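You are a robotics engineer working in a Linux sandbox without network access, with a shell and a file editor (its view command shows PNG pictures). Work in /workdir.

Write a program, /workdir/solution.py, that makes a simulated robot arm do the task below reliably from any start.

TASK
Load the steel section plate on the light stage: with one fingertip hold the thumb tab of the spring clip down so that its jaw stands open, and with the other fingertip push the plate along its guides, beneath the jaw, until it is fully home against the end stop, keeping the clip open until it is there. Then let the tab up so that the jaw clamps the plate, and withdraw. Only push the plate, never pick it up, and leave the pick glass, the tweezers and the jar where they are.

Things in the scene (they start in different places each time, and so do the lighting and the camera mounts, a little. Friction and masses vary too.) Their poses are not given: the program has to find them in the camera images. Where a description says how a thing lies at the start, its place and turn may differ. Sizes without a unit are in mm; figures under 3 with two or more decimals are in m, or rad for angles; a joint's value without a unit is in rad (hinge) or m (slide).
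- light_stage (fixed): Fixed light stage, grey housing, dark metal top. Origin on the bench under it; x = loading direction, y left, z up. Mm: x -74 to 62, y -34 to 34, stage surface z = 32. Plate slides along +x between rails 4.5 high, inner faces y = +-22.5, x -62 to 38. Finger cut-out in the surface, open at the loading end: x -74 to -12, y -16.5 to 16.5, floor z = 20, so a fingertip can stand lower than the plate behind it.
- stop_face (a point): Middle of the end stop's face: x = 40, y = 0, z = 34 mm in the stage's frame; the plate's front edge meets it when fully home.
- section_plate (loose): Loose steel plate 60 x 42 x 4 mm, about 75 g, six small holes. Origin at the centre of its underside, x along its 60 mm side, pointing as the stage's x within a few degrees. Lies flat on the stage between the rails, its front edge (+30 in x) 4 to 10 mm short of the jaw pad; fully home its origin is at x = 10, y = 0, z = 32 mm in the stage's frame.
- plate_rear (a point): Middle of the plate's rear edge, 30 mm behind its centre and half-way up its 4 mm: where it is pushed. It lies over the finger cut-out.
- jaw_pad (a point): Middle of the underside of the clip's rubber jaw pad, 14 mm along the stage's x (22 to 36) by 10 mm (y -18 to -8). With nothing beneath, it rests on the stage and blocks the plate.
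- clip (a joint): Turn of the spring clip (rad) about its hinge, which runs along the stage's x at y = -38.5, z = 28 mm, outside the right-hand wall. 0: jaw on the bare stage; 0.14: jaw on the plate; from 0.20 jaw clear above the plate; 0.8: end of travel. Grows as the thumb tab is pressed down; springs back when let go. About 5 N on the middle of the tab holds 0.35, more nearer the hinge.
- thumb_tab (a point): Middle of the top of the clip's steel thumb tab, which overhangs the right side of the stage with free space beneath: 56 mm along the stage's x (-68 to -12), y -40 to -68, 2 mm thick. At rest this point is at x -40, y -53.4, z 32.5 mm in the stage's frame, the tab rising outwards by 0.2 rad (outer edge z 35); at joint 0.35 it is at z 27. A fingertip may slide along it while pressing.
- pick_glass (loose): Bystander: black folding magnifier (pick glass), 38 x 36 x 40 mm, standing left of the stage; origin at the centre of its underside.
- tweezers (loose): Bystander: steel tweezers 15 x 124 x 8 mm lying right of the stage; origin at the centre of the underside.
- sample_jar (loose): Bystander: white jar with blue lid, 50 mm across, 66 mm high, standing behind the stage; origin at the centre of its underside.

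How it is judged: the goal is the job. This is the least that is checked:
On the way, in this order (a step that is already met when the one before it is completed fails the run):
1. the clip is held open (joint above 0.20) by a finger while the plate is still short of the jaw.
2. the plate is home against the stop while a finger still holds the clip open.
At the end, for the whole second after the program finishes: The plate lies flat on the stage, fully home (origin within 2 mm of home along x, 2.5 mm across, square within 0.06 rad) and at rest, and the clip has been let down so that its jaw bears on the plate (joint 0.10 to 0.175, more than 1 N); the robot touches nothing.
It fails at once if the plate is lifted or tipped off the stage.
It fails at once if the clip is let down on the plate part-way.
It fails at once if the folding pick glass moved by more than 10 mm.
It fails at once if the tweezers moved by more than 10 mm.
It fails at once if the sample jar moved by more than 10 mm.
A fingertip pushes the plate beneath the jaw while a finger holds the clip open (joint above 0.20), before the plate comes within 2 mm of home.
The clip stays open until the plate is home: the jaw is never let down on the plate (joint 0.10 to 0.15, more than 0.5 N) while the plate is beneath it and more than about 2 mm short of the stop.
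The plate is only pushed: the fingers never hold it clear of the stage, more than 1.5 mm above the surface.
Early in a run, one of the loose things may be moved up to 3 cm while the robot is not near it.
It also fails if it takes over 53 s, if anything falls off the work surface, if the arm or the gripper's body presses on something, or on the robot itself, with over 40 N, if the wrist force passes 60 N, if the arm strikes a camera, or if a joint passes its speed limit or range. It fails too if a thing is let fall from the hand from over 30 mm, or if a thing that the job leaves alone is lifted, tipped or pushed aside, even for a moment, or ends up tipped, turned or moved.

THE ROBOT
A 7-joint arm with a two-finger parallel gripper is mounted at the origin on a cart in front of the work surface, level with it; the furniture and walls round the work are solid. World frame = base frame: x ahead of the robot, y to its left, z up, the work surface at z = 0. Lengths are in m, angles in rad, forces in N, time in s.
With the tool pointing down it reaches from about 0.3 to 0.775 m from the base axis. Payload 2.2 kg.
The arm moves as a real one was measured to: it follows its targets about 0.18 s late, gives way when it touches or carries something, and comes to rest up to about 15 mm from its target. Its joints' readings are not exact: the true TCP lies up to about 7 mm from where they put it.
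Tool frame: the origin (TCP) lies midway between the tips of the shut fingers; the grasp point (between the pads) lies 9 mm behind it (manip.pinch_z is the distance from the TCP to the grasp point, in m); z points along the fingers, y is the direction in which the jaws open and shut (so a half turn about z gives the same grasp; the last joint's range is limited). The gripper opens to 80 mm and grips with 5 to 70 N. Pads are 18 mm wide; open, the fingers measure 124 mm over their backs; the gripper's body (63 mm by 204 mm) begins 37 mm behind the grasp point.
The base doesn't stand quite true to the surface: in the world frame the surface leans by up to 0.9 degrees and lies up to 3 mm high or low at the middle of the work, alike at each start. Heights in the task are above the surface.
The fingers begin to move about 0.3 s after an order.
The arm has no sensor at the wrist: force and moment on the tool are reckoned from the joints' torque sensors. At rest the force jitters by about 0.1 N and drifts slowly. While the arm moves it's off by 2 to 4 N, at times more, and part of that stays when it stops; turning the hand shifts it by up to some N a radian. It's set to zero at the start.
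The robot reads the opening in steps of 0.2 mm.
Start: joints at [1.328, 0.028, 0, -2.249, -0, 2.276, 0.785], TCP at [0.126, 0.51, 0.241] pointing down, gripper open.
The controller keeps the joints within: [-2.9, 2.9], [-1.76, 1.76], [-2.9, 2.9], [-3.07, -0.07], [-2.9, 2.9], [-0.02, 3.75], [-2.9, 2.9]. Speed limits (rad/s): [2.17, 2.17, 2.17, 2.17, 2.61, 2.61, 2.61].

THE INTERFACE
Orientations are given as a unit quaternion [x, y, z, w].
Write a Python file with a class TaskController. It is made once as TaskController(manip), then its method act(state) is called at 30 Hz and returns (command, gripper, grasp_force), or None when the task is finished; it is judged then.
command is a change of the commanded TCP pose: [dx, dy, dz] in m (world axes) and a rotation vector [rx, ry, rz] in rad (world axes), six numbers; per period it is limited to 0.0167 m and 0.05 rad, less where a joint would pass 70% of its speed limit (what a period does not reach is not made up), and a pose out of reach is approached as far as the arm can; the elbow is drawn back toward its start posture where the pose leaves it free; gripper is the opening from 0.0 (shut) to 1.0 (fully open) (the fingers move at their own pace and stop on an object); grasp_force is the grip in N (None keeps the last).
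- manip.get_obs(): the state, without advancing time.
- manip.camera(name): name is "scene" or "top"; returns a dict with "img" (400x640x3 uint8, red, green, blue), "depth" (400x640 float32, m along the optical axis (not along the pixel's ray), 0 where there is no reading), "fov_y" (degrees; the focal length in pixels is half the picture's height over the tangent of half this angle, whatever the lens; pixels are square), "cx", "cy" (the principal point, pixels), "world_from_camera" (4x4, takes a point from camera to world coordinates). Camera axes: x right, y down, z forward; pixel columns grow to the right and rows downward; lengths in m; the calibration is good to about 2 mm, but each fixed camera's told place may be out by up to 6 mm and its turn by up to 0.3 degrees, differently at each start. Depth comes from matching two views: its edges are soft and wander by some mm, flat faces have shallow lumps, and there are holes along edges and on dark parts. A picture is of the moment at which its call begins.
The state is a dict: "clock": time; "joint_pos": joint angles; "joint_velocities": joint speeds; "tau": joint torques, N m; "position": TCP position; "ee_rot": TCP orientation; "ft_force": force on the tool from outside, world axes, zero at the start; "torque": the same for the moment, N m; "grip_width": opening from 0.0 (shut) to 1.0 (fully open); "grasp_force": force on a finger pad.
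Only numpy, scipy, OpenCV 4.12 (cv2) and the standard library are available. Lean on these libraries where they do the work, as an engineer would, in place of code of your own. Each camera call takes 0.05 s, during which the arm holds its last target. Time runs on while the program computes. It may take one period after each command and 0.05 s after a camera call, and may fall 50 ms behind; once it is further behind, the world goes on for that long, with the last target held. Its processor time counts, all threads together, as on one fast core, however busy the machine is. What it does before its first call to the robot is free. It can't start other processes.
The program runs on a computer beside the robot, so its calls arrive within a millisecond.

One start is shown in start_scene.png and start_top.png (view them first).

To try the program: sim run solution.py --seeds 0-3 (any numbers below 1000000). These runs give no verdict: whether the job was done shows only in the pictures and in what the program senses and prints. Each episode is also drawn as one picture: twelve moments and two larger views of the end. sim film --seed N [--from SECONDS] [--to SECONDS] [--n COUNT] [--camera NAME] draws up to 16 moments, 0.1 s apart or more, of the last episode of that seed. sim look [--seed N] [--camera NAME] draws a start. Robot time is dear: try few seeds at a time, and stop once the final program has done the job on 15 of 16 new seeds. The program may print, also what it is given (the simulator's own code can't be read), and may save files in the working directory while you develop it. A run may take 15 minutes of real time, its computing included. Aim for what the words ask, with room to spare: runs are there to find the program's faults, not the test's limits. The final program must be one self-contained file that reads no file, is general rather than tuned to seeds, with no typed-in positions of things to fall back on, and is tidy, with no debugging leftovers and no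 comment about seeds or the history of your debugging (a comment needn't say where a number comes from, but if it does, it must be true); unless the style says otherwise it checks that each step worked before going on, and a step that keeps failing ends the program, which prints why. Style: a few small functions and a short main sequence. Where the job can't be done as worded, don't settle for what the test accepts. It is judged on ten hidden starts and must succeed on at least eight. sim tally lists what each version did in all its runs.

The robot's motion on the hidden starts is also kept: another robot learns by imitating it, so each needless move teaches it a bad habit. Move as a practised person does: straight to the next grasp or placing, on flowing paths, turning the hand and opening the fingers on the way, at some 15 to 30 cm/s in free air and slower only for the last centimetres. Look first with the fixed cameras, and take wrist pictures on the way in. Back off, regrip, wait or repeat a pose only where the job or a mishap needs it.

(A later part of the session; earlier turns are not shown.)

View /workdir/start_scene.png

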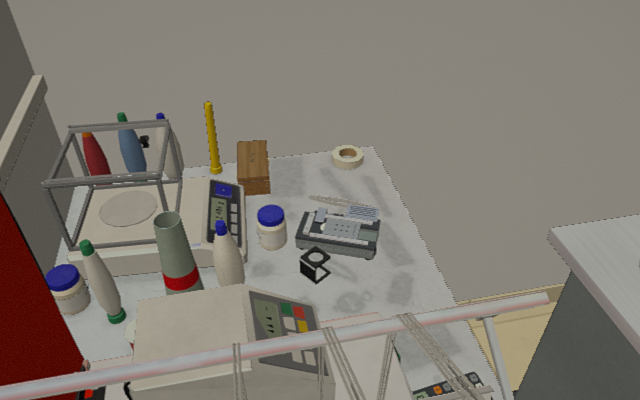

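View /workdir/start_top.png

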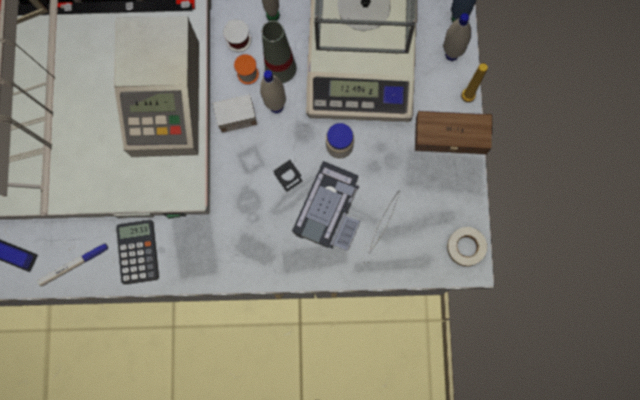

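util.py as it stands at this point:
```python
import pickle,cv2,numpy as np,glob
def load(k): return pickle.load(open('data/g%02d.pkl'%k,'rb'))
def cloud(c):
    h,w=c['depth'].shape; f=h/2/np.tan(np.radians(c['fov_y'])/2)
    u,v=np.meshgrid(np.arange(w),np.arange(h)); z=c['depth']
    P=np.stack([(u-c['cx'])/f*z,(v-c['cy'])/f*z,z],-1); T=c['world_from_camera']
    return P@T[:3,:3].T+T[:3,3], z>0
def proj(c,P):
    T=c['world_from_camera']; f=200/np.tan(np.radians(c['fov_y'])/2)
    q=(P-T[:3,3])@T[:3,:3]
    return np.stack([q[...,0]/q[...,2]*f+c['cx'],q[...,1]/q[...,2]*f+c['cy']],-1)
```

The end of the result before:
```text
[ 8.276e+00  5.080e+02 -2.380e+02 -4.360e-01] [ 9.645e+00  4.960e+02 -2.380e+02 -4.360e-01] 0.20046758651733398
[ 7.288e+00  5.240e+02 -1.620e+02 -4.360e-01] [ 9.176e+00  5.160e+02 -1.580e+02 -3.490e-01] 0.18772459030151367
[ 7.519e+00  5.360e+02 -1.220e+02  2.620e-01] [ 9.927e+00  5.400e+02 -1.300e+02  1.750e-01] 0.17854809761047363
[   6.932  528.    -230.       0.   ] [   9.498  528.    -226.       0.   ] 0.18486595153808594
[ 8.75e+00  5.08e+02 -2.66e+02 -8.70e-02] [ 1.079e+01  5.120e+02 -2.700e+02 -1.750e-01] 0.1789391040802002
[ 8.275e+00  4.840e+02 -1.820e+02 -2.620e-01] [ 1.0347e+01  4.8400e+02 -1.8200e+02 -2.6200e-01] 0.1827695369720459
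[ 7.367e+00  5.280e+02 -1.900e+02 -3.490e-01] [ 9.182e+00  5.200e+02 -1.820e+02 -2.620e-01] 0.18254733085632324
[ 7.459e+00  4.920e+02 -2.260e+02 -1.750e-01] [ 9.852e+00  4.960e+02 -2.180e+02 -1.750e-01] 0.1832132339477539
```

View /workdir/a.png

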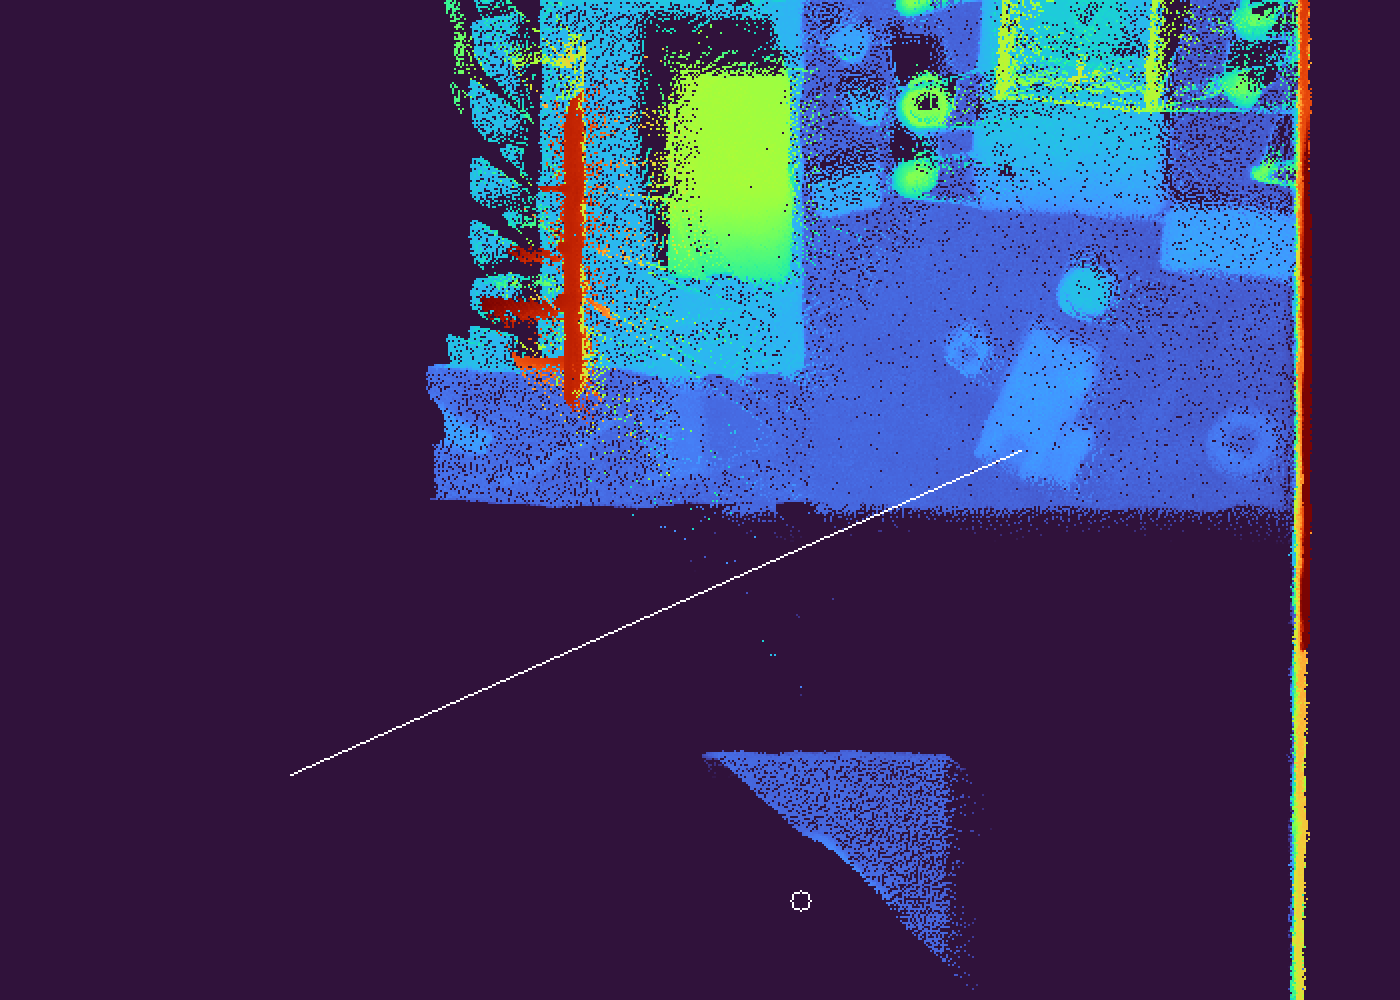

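```bash
cd /workdir; cat > ex1.py <<'E'
import numpy as np, pickle, glob, cv2
from scipy.spatial.transform import Rotation as Rot
E
sed -n '3,7p' util.py >> ex1.py; sed -n '4,22p' per.py >> ex1.py; cat >> ex1.py <<'E'
class TaskController:
    def __init__(s, manip):
        s.m=manip; s.g=None; s.log=[]; s.pics=[]; s.grip=1.
    def act(s, st):
        s.st=st
        if s.g is None:
            s.p=st['position'].copy(); s.R=Rot.from_quat(st['ee_rot']); s.g=s.main()
        r=next(s.g,None)
        if r is None:
            k=len(glob.glob('/workdir/data/e*.pkl'))
            pickle.dump((s.log,s.pics,s.stage),open('/workdir/data/e%02d.pkl'%k,'wb')); return None
        p,R=r
        c=np.r_[p-s.p,(R*s.R.inv()).as_rotvec()]; s.p,s.R=p,R
        s.log.append(dict(st,cmd=p,cmdR=R.as_quat()))
        return c,s.grip,40.
    def snap(s,n): 
        o=s.m.get_obs(); s.pics.append((n,o,s.m.camera(n)))
    def move(s,p,R,T,cam=0):
        p0,R0=s.p,s.R; w=(R*R0.inv()).as_rotvec(); n=int(T*30)
        for i in range(1,n+1):
            u=i/n; u=u**3*(10-15*u+6*u*u)
            if cam and i%cam==0 and i>n*.55: s.snap('scene')
            yield p0+(p-p0)*u, Rot.from_rotvec(w*u)*R0
    def main(s):
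        s.snap('top'); s.snap('scene')
        _,x,y,yaw=coarse(s.pics[0][2]); o=np.array([x,y,0])/1000; s.stage=(o,yaw)
        W=lambda *a:o+Rz(yaw)@np.array(a)/1000
        R=Rot.from_euler('z',yaw)*Rot.from_euler('x',np.pi)
        s.grip=.6
        yield from s.move(W(-62,-28,130),R,4,8)
        for z in (130,100,80,60):
            yield from s.move(W(-62,-28,z),R,.8)
            yield from s.move(W(-62,-28,z),R,.7)
            s.snap('scene'); s.snap('top')
        yield from s.move(W(-32,-28,60),R,1.5)
        yield from s.move(W(-32,-28,60),R,1.)
        s.snap('scene'); s.snap('top')
E
sim run ex1.py --seeds 0,2; cat > v3.py <<'E'
from util import *
import sys
from scipy.spatial.transform import Rotation as Rot
np.set_printoptions(precision=1,suppress=True,linewidth=200)
for k,out in((0,'a.png'),(1,'b.png')):
  log,pics,stage=pickle.load(open('data/e%02d.pkl'%k,'rb'))
  for l in log[::8]: print('%.2f'%l['clock'],l['position']*1e3,(l['position']-l['cmd'])*1e3,np.degrees((Rot.from_quat(l['ee_rot'])*Rot.from_quat(l['cmdR']).inv()).as_rotvec()),l['ft_force'],'%.1f'%(l['grip_width']*80))
  t=[]
  for n,o,c in pics[-12:]:
    u,v=proj(c,stage[0]+[-.04,0,.07]).astype(int)
    im=c['img'].copy(); 
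    im=cv2.resize(cv2.getRectSubPix(im,(160,160),(float(u),float(v))),None,fx=2.5,fy=2.5,interpolation=cv2.INTER_CUBIC)
    q=(proj(c,o['position'])-[u,v]+80)*2.5; cv2.circle(im,tuple(q.astype(int).tolist()),2,(255,0,0),-1)
    t.append(im[:,:,::-1])
  cv2.imwrite(out,np.vstack([np.hstack(t[i:i+4]) for i in(0,4,8)]))
E
python3 v3.py
```

View /workdir/a.png

View /workdir/b.png

```text
seed 0: stopped at 0.10 s: the program stopped with an error, or used up its computing time (0.1 s)
  peaks (forces smoothed over 0.04 s; joint_speed as a share of its limit): {'wrist_N': 0.05, 'joint_speed': 0.0}
  printed:
    Traceback (most recent call last):
      File "/workdir/ex1.py", line 34, in act
        r=next(s.g,None)
      File "/workdir/ex1.py", line 52, in main
        _,x,y,yaw=coarse(s.pics[0][2]); o=np.array([x,y,0])/1000; s.stage=(o,yaw)
        ^^^^^^^^^
    TypeError: cannot unpack non-iterable NoneType object
seed 2: stopped at 0.10 s: the program stopped with an error, or used up its computing time (0.1 s)
  peaks (forces smoothed over 0.04 s; joint_speed as a share of its limit): {'wrist_N': 0.05, 'joint_speed': 0.0}
  printed:
    Traceback (most recent call last):
      File "/workdir/ex1.py", line 34, in act
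        r=next(s.g,None)
      File "/workdir/ex1.py", line 52, in main
        _,x,y,yaw=coarse(s.pics[0][2]); o=np.array([x,y,0])/1000; s.stage=(o,yaw)
        ^^^^^^^^^
    TypeError: cannot unpack non-iterable NoneType object
2 run
Traceback (most recent call last):
  File "/workdir/v3.py", line 6, in <module>
    log,pics,stage=pickle.load(open('data/e%02d.pkl'%k,'rb'))
                               ~~~~^^^^^^^^^^^^^^^^^^^^^^^^^
FileNotFoundError: [Errno 2] No such file or directory: 'data/e00.pkl'
```

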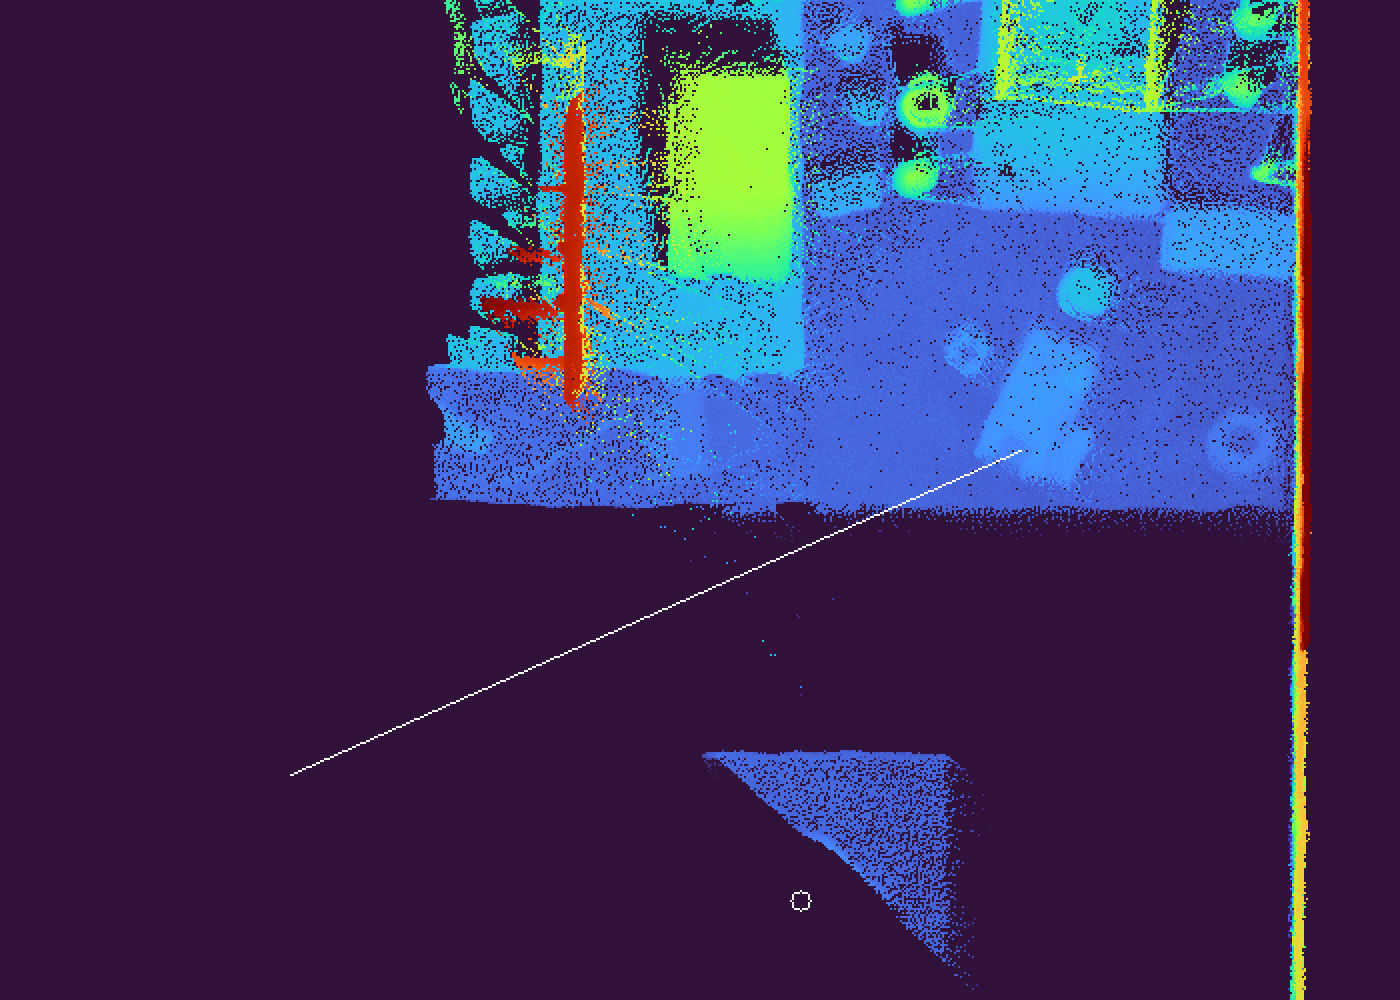

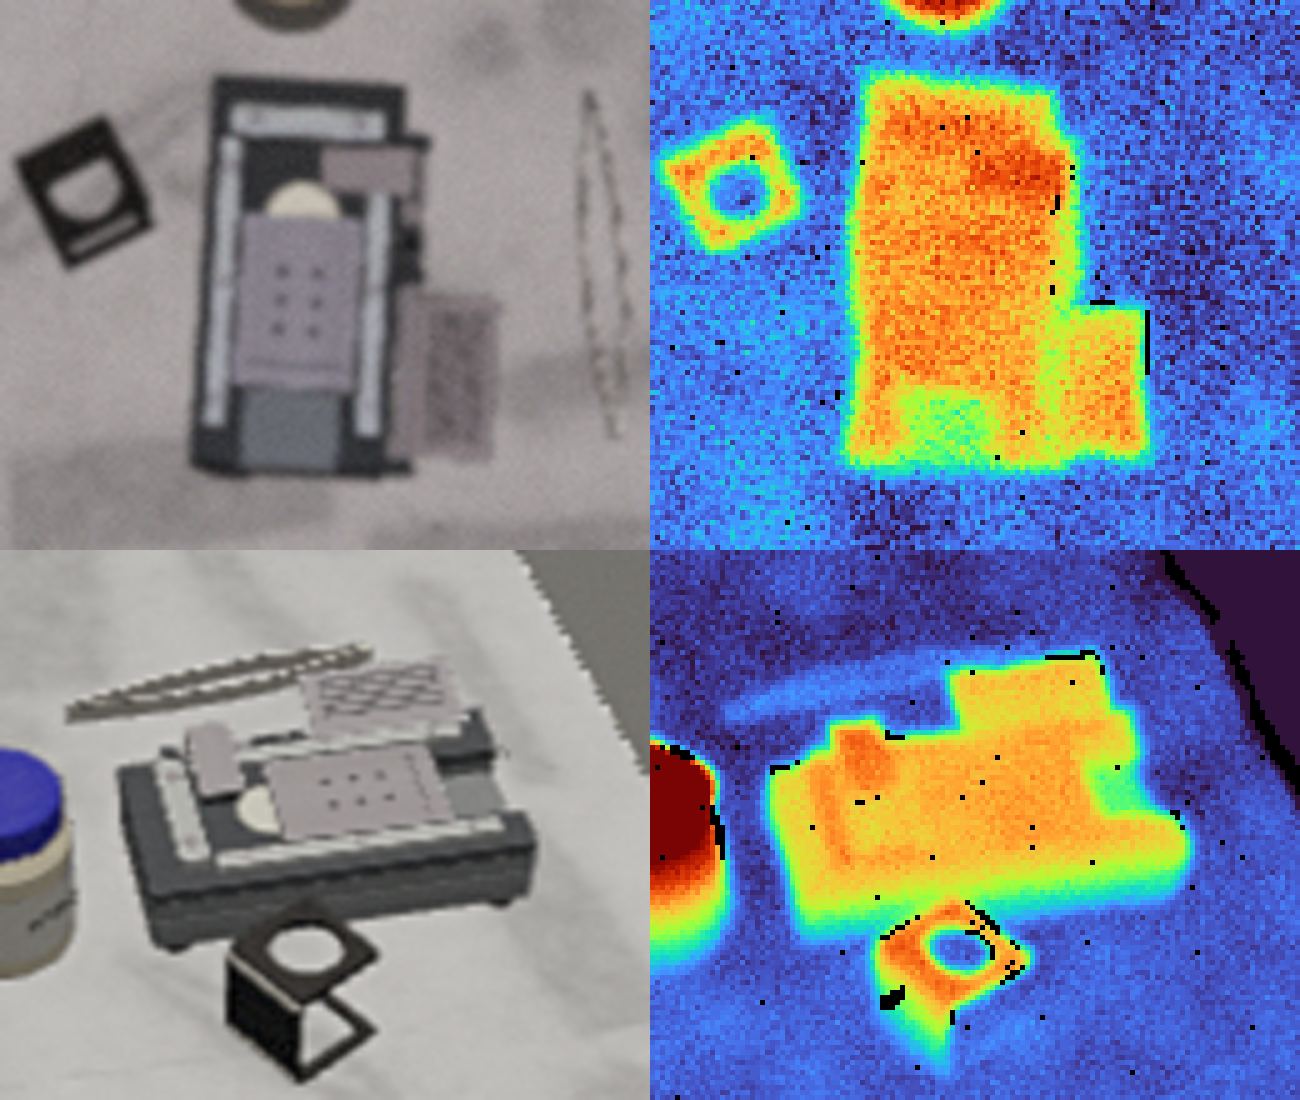

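```bash
cd /workdir; sed -i 's/^class TaskController:/    return min(res)\nclass TaskController:/' ex1.py; sim run ex1.py --seeds 0,2 && python3 v3.py
```

```text
seed 0: ran (14.82 s, 0.07 s of it while the program computed)
  peaks (forces smoothed over 0.04 s; joint_speed as a share of its limit): {'wrist_N': 1.63, 'joint_speed': 0.38}
seed 2: ran (14.82 s, 0.07 s of it while the program computed)
  peaks (forces smoothed over 0.04 s; joint_speed as a share of its limit): {'wrist_N': 1.63, 'joint_speed': 0.33}
seed 0 drawn, picture: /workdir/pics/film_12_0.png
seed 2 drawn, picture: /workdir/pics/film_12_2.png
2 run
0.00 [126.3 510.  242. ] [-0.  0.  0.] [ 0. -0.  0.] [0. 0. 0.] 80.0
0.43 [126.3 510.  242. ] [-1.2  2.8  0.4] [ 0.  -0.   0.4] [-0.1 -0.4  0.1] 80.0
0.70 [128.7 509.2 241.8] [-4.7 16.2  2.3] [-0.  0.  2.] [-1.2  0.4 -0.7] 61.1
0.97 [138.6 496.  235.7] [-7.9 34.3  0.9] [-0.9  0.3  4.1] [-0.2  1.7 -1.8] 48.0
1.23 [155.5 463.1 230.1] [-12.   51.5   2.8] [-1.3  0.6  6.1] [ 0.  -0.2 -1.6] 48.0
1.50 [180.4 409.8 222.3] [-15.6  66.    5.2] [-1.3  1.2  7.8] [ 0.6  3.  -1. ] 48.0
1.77 [213.9 336.9 211.8] [-16.5  74.9   7. ] [-1.5  1.4  9.2] [ 2.3  0.2 -2.5] 48.0
2.03 [251.6 248.4 199.9] [-16.8  77.    8.6] [-1.5  1.7 10.1] [ 3.  -0.6 -1.2] 48.0
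2.30 [289.1 152.  187.4] [-18.5  73.7  10.1] [-1.1  1.6  9.9] [ 3.8 -1.4 -1.4] 48.0
2.62 [325.3  44.  175.9] [-19.6  54.7  11.9] [0.1 0.4 6. ] [ 6.4 -5.2 -0.2] 48.0
2.93 [351.7 -36.3 164.1] [-26.3  53.2  12. ] [ 0.8 -0.5  5.2] [ 7.7 -5.8 -0.2] 48.0
3.25 [ 381.9 -108.3  153.7] [-22.8  44.8  11. ] [ 0.8 -0.5  3.8] [ 6.  -8.9  0.2] 48.0
3.57 [ 406.3 -166.8  144.5] [-17.5  31.8   8.7] [ 0.5 -0.3  2.3] [  4.7 -10.3  -0.4] 48.0
3.88 [ 423.5 -207.5  137.5] [-11.4  17.7   5.7] [-0.5 -0.4  1. ] [  6.3 -10.5  -0.8] 48.0
4.20 [ 432.8 -228.1  132.7] [-6.6  7.7  2.5] [-1.  -0.2 -0. ] [ 4.9 -8.9 -0.6] 48.0
4.52 [ 436.3 -234.6  131.2] [-3.7  2.6  1.2] [-0.9 -0.1 -0.4] [  4.7 -10.9  -0.9] 48.0
4.78 [ 437.3 -234.4  130.5] [-2.7  2.8  0.5] [-0.5 -0.3 -0.5] [  4.  -10.8  -0.9] 48.0
5.05 [ 437.9 -233.8  129.5] [-2.   3.4 -0.5] [-0.2 -0.4 -0.5] [  4.1 -10.7  -1.1] 48.0
5.32 [ 438.5 -233.5  128.7] [-1.5  3.6 -1.3] [ 0.1 -0.5 -0.5] [  4.  -11.3  -0.9] 48.0
5.58 [ 438.5 -234.   128.1] [-1.5  3.2 -1.9] [ 0.2 -0.4 -0.1] [  4.2 -11.4  -0.7] 48.0
5.85 [ 438.5 -234.4  127.5] [-1.4  2.8 -2.5] [ 0.3 -0.4  0.2] [  4.8 -10.4  -1. ] 48.0
6.22 [ 438.6 -234.8  127. ] [-1.4  2.4 -1.9] [ 0.3 -0.3  0.4] [  5.6 -10.4  -1.4] 48.0
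6.48 [ 438.6 -234.2  126.4] [-1.3  3.  11.4] [ 0.5 -0.3  0.4] [  5.6 -10.1  -0.1] 48.0
6.75 [ 437.5 -234.   116.3] [-2.5  3.1 15.2] [0.5 0.  0.4] [ 4.4 -9.5 -0.1] 48.0
7.02 [ 436.5 -233.9  102.3] [-3.5  3.3  2.3] [0.4 0.4 0.5] [  4.4 -10.7  -1.9] 48.0
7.28 [ 436.7 -233.6  100.9] [-3.3  3.6  0.9] [0.6 0.2 0.4] [ 5.2 -9.7 -0.7] 48.0
7.55 [ 436.7 -233.6  100.6] [-3.3  3.6  0.6] [0.7 0.2 0.4] [  5.6 -10.2  -0.9] 48.0
7.92 [ 436.7 -233.6  100.3] [-3.3  3.5  3.4] [0.7 0.2 0.4] [ 6.6 -9.4 -1.3] 48.0
8.18 [ 437.2 -233.6   98.5] [-2.8  3.5 13. ] [0.7 0.1 0.4] [  6.1 -10.2  -0.2] 48.0
8.45 [ 436.4 -233.6   87.6] [-3.5  3.6  7.6] [0.6 0.1 0.4] [ 5.  -9.9  0.4] 48.0
8.72 [ 435.8 -233.3   82. ] [-4.1  3.9  2. ] [0.6 0.2 0.4] [  4.9 -10.7  -0.6] 48.0
8.98 [ 435.9 -233.4   81.9] [-4.1  3.8  1.9] [0.6 0.2 0.4] [  4.8 -10.7  -0.3] 48.0
9.35 [ 435.9 -233.4   81.8] [-4.1  3.8  1.9] [0.6 0.2 0.4] [  5.  -10.8  -0.2] 48.0
9.62 [ 436.  -233.4   81.7] [-4.   3.8  8.6] [0.6 0.2 0.4] [  4.7 -11.2  -0.2] 48.0
9.88 [ 435.8 -233.3   75.4] [-4.2  3.8 13.3] [0.5 0.1 0.4] [  4.8 -11.8   0.9] 48.0
10.15 [ 434.5 -232.9   64.4] [-5.5  4.3  4.4] [0.5 0.3 0.4] [ 6.9 -9.   0.9] 48.0
10.42 [ 435.1 -233.1   62.7] [-4.9  4.   2.7] [0.5 0.3 0.4] [  5.8 -10.8  -0. ] 48.0
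10.68 [ 435.4 -233.4   62.9] [-4.6  3.8  2.9] [0.5 0.2 0.4] [  5.8 -10.1  -0.3] 48.0
11.05 [ 435.4 -233.4   62.8] [-4.9  3.9  2.8] [0.5 0.3 0.4] [  5.6 -10.   -0.3] 48.0
11.32 [ 436.1 -233.7   63.2] [-7.9  5.4  3.2] [0.4 0.2 0.4] [  4.3 -10.6  -1.6] 48.0
11.58 [ 440.8 -235.8   64.2] [-11.1   6.9   4.2] [ 0.2 -0.1  0.4] [ 5.1 -9.2 -1.5] 48.0
11.85 [ 449.5 -239.8   64.1] [-11.    7.    4.1] [-0.  -0.6  0.4] [  5.4 -10.8  -1.9] 48.0
12.12 [ 457.8 -243.6   63.6] [-8.2  5.7  3.6] [-0.1 -0.6  0.4] [  5.5 -10.   -0.6] 48.0
12.38 [ 462.7 -246.    63.2] [-4.4  3.8  3.2] [-0.1 -0.6  0.4] [ 2.8 -9.3  0.7] 48.0
12.65 [ 463.8 -246.6   62.8] [-3.4  3.2  2.8] [-0.1 -0.6  0.4] [ 4.9 -9.  -0.4] 48.0
12.92 [ 463.8 -246.6   62.8] [-3.3  3.2  2.8] [-0.1 -0.6  0.4] [ 5.  -9.  -0.5] 48.0
13.18 [ 463.8 -246.6   62.8] [-3.3  3.2  2.8] [-0.1 -0.6  0.4] [ 5.1 -9.  -0.3] 48.0
0.00 [126.3 510.  242. ] [-0.  0.  0.] [ 0. -0.  0.] [0. 0. 0.] 80.0
0.43 [126.3 510.  242. ] [-1.2  2.5  0.4] [0.  0.  0.4] [ 0.1 -0.3 -0.1] 80.0
0.70 [128.7 509.3 241.9] [-5.1 14.5  2.4] [-0. -0.  2.] [ 1.   1.6 -0.7] 61.1
0.97 [138.9 497.9 236.1] [-8.6 31.2  1.3] [-0.8  0.2  4.2] [-0.5 -0.3  1.1] 48.0
1.23 [156.6 468.4 230.2] [-13.1  46.8   2.9] [-1.2  0.6  6.2] [-1.9  1.9  1.6] 48.0
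1.50 [182.3 420.6 222.3] [-17.3  59.8   5.2] [-1.2  1.1  7.8] [-1.  -0.7  0. ] 48.0
1.77 [216.8 355.2 211.7] [-18.9  68.    6.8] [-1.3  1.3  9.3] [-1.  -0.4 -2.1] 48.0
2.03 [256.1 276.1 199.4] [-19.6  70.3   8.1] [-1.3  1.5 10.1] [-0.1 -0.3 -0.9] 48.0
2.30 [296.  189.7 186.5] [-20.8  67.5   9.2] [-0.9  1.5 10.4] [-2.8 -1.8  1.1] 48.0
2.62 [337.8  89.9 175.6] [-18.3  47.6  11.6] [0.2 0.7 7.1] [-0.3 -3.8  0.8] 48.0
2.93 [363.7  16.9 163.2] [-27.1  45.4  11. ] [ 0.6 -0.1  5.6] [-2.5 -2.  -1.5] 48.0
3.25 [394.7 -47.3 153.1] [-24.2  38.4  10.5] [ 0.4 -0.2  4.1] [-1.5 -2.6  0.1] 48.0
3.57 [420.2 -98.5 143.9] [-18.7  28.    8.1] [ 0.2 -0.   2.5] [-2.7 -0.4  0.4] 48.0
3.88 [ 437.8 -135.2  137.4] [-12.9  15.2   5.6] [-0.3 -0.   1. ] [-2.1 -1.7  0. ] 48.0
4.20 [ 447.9 -153.4  133. ] [-7.4  6.6  2.8] [-0.7 -0.1 -0.1] [-4.9 -0.3  1.8] 48.0
4.52 [ 451.6 -159.1  131.3] [-4.4  2.   1.3] [-0.8 -0.1 -0.5] [-1.   0.8  2. ] 48.0
4.78 [ 452.3 -159.   130.9] [-3.6  2.2  0.9] [-0.6 -0.1 -0.5] [-0.4 -0.2  1.5] 48.0
5.05 [ 452.7 -158.5  130.3] [-3.3  2.7  0.3] [-0.3 -0.2 -0.6] [-0.9 -0.4  1.2] 48.0
5.32 [ 453.  -158.2  129.9] [-3.   3.  -0.1] [-0.  -0.2 -0.6] [-1.6 -0.9  1.3] 48.0
5.58 [ 453.3 -157.8  129.5] [-2.7  3.4 -0.5] [ 0.2 -0.3 -0.7] [-3.5 -0.7  1.9] 48.0
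5.85 [ 453.5 -157.6  129.2] [-2.4  3.6 -0.8] [ 0.4 -0.3 -0.6] [-3.2 -1.6  2.6] 48.0
6.22 [ 453.5 -158.   128.9] [-2.5  3.2  0. ] [ 0.4 -0.3 -0.4] [-2.7 -0.9  2.3] 48.0
6.48 [ 453.3 -157.6  128.1] [-2.7  3.6 13.1] [ 0.5 -0.2 -0.4] [-3.8 -1.7  0.9] 48.0
6.75 [ 452.1 -157.8  116.1] [-3.9  3.4 15. ] [ 0.4  0.2 -0.3] [-0.9 -1.1  0.4] 48.0
7.02 [ 451.  -157.8  102.1] [-5.   3.3  2.1] [ 0.2  0.5 -0.3] [-3.3 -2.6  1.4] 48.0
7.28 [ 451.3 -157.8  101. ] [-4.6  3.4  1. ] [ 0.3  0.4 -0.3] [-5.2 -1.9  1.5] 48.0
7.55 [ 451.6 -157.6  101. ] [-4.4  3.6  1. ] [ 0.5  0.4 -0.4] [-5.2 -1.4  0.9] 48.0
7.92 [ 451.7 -157.6  100.8] [-4.3  3.6  3.9] [ 0.6  0.3 -0.3] [-4.7 -1.5  0.1] 48.0
8.18 [ 452.1 -157.7   98.6] [-3.9  3.5 13.1] [ 0.6  0.2 -0.2] [-4.2 -1.5  0.9] 48.0
8.45 [ 451.2 -157.7   87.4] [-4.7  3.5  7.4] [ 0.5  0.3 -0.2] [-0.1 -1.7 -0.2] 48.0
8.72 [ 450.6 -157.4   81.9] [-5.4  3.7  1.9] [ 0.5  0.4 -0.2] [-3.1 -3.  -0.3] 48.0
8.98 [ 451.1 -157.8   82.1] [-4.9  3.4  2.1] [ 0.5  0.3 -0.1] [-1.5 -2.6 -0.3] 48.0
9.35 [ 451.1 -158.    82.1] [-4.9  3.2  2.2] [0.5 0.3 0.1] [-2.  -2.8 -0.3] 48.0
9.62 [ 451.1 -158.    81.9] [-4.9  3.1  8.8] [0.5 0.3 0.2] [-2.9 -2.8  0.6] 48.0
9.88 [ 450.7 -158.1   75.3] [-5.2  3.1 13.2] [0.5 0.2 0.2] [-3.  -1.9 -1.7] 48.0
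10.15 [ 449.8 -157.9   64.3] [-6.2  3.3  4.3] [0.4 0.4 0.2] [-2.8 -2.6 -1.6] 48.0
10.42 [ 450.5 -158.2   62.6] [-5.5  3.   2.6] [0.4 0.4 0.3] [-2.5 -2.5 -0.7] 48.0
10.68 [ 450.9 -158.4   62.8] [-5.1  2.7  2.8] [0.4 0.3 0.4] [-2.9 -2.6 -1.2] 48.0
11.05 [ 450.8 -158.4   62.7] [-5.4  2.9  2.7] [0.4 0.3 0.4] [-2.7 -3.1 -1.2] 48.0
11.32 [ 451.6 -158.7   63.1] [-8.4  4.3  3.1] [0.4 0.3 0.4] [-3.4 -3.4  0.3] 48.0
11.58 [ 456.3 -160.9   64. ] [-11.6   5.8   4. ] [ 0.3 -0.1  0.4] [-3.9 -1.1 -2.3] 48.0
11.85 [ 465.  -164.9   63.9] [-11.6   5.9   3.9] [ 0.1 -0.5  0.4] [-2.  -1.2  0.1] 48.0
12.12 [ 473.3 -168.7   63.5] [-8.7  4.6  3.5] [ 0.  -0.6  0.4] [-3.1 -1.4 -2.1] 48.0
12.38 [ 478.3 -171.    63.1] [-4.9  2.8  3.1] [ 0.  -0.6  0.4] [-2.6 -1.8  0.4] 48.0
12.65 [ 479.3 -171.5   62.7] [-3.8  2.4  2.7] [ 0.  -0.6  0.4] [-3.  -2.5 -0.3] 48.0
12.92 [ 479.4 -171.4   62.6] [-3.8  2.4  2.6] [ 0.  -0.6  0.4] [-3.2 -2.6 -0. ] 48.0
13.18 [ 479.4 -171.4   62.6] [-3.8  2.4  2.6] [ 0.  -0.6  0.4] [-3.2 -2.6 -0.1] 48.0
```

View /workdir/a.png

View /workdir/b.png

View /workdir/pics/film_12_0.png

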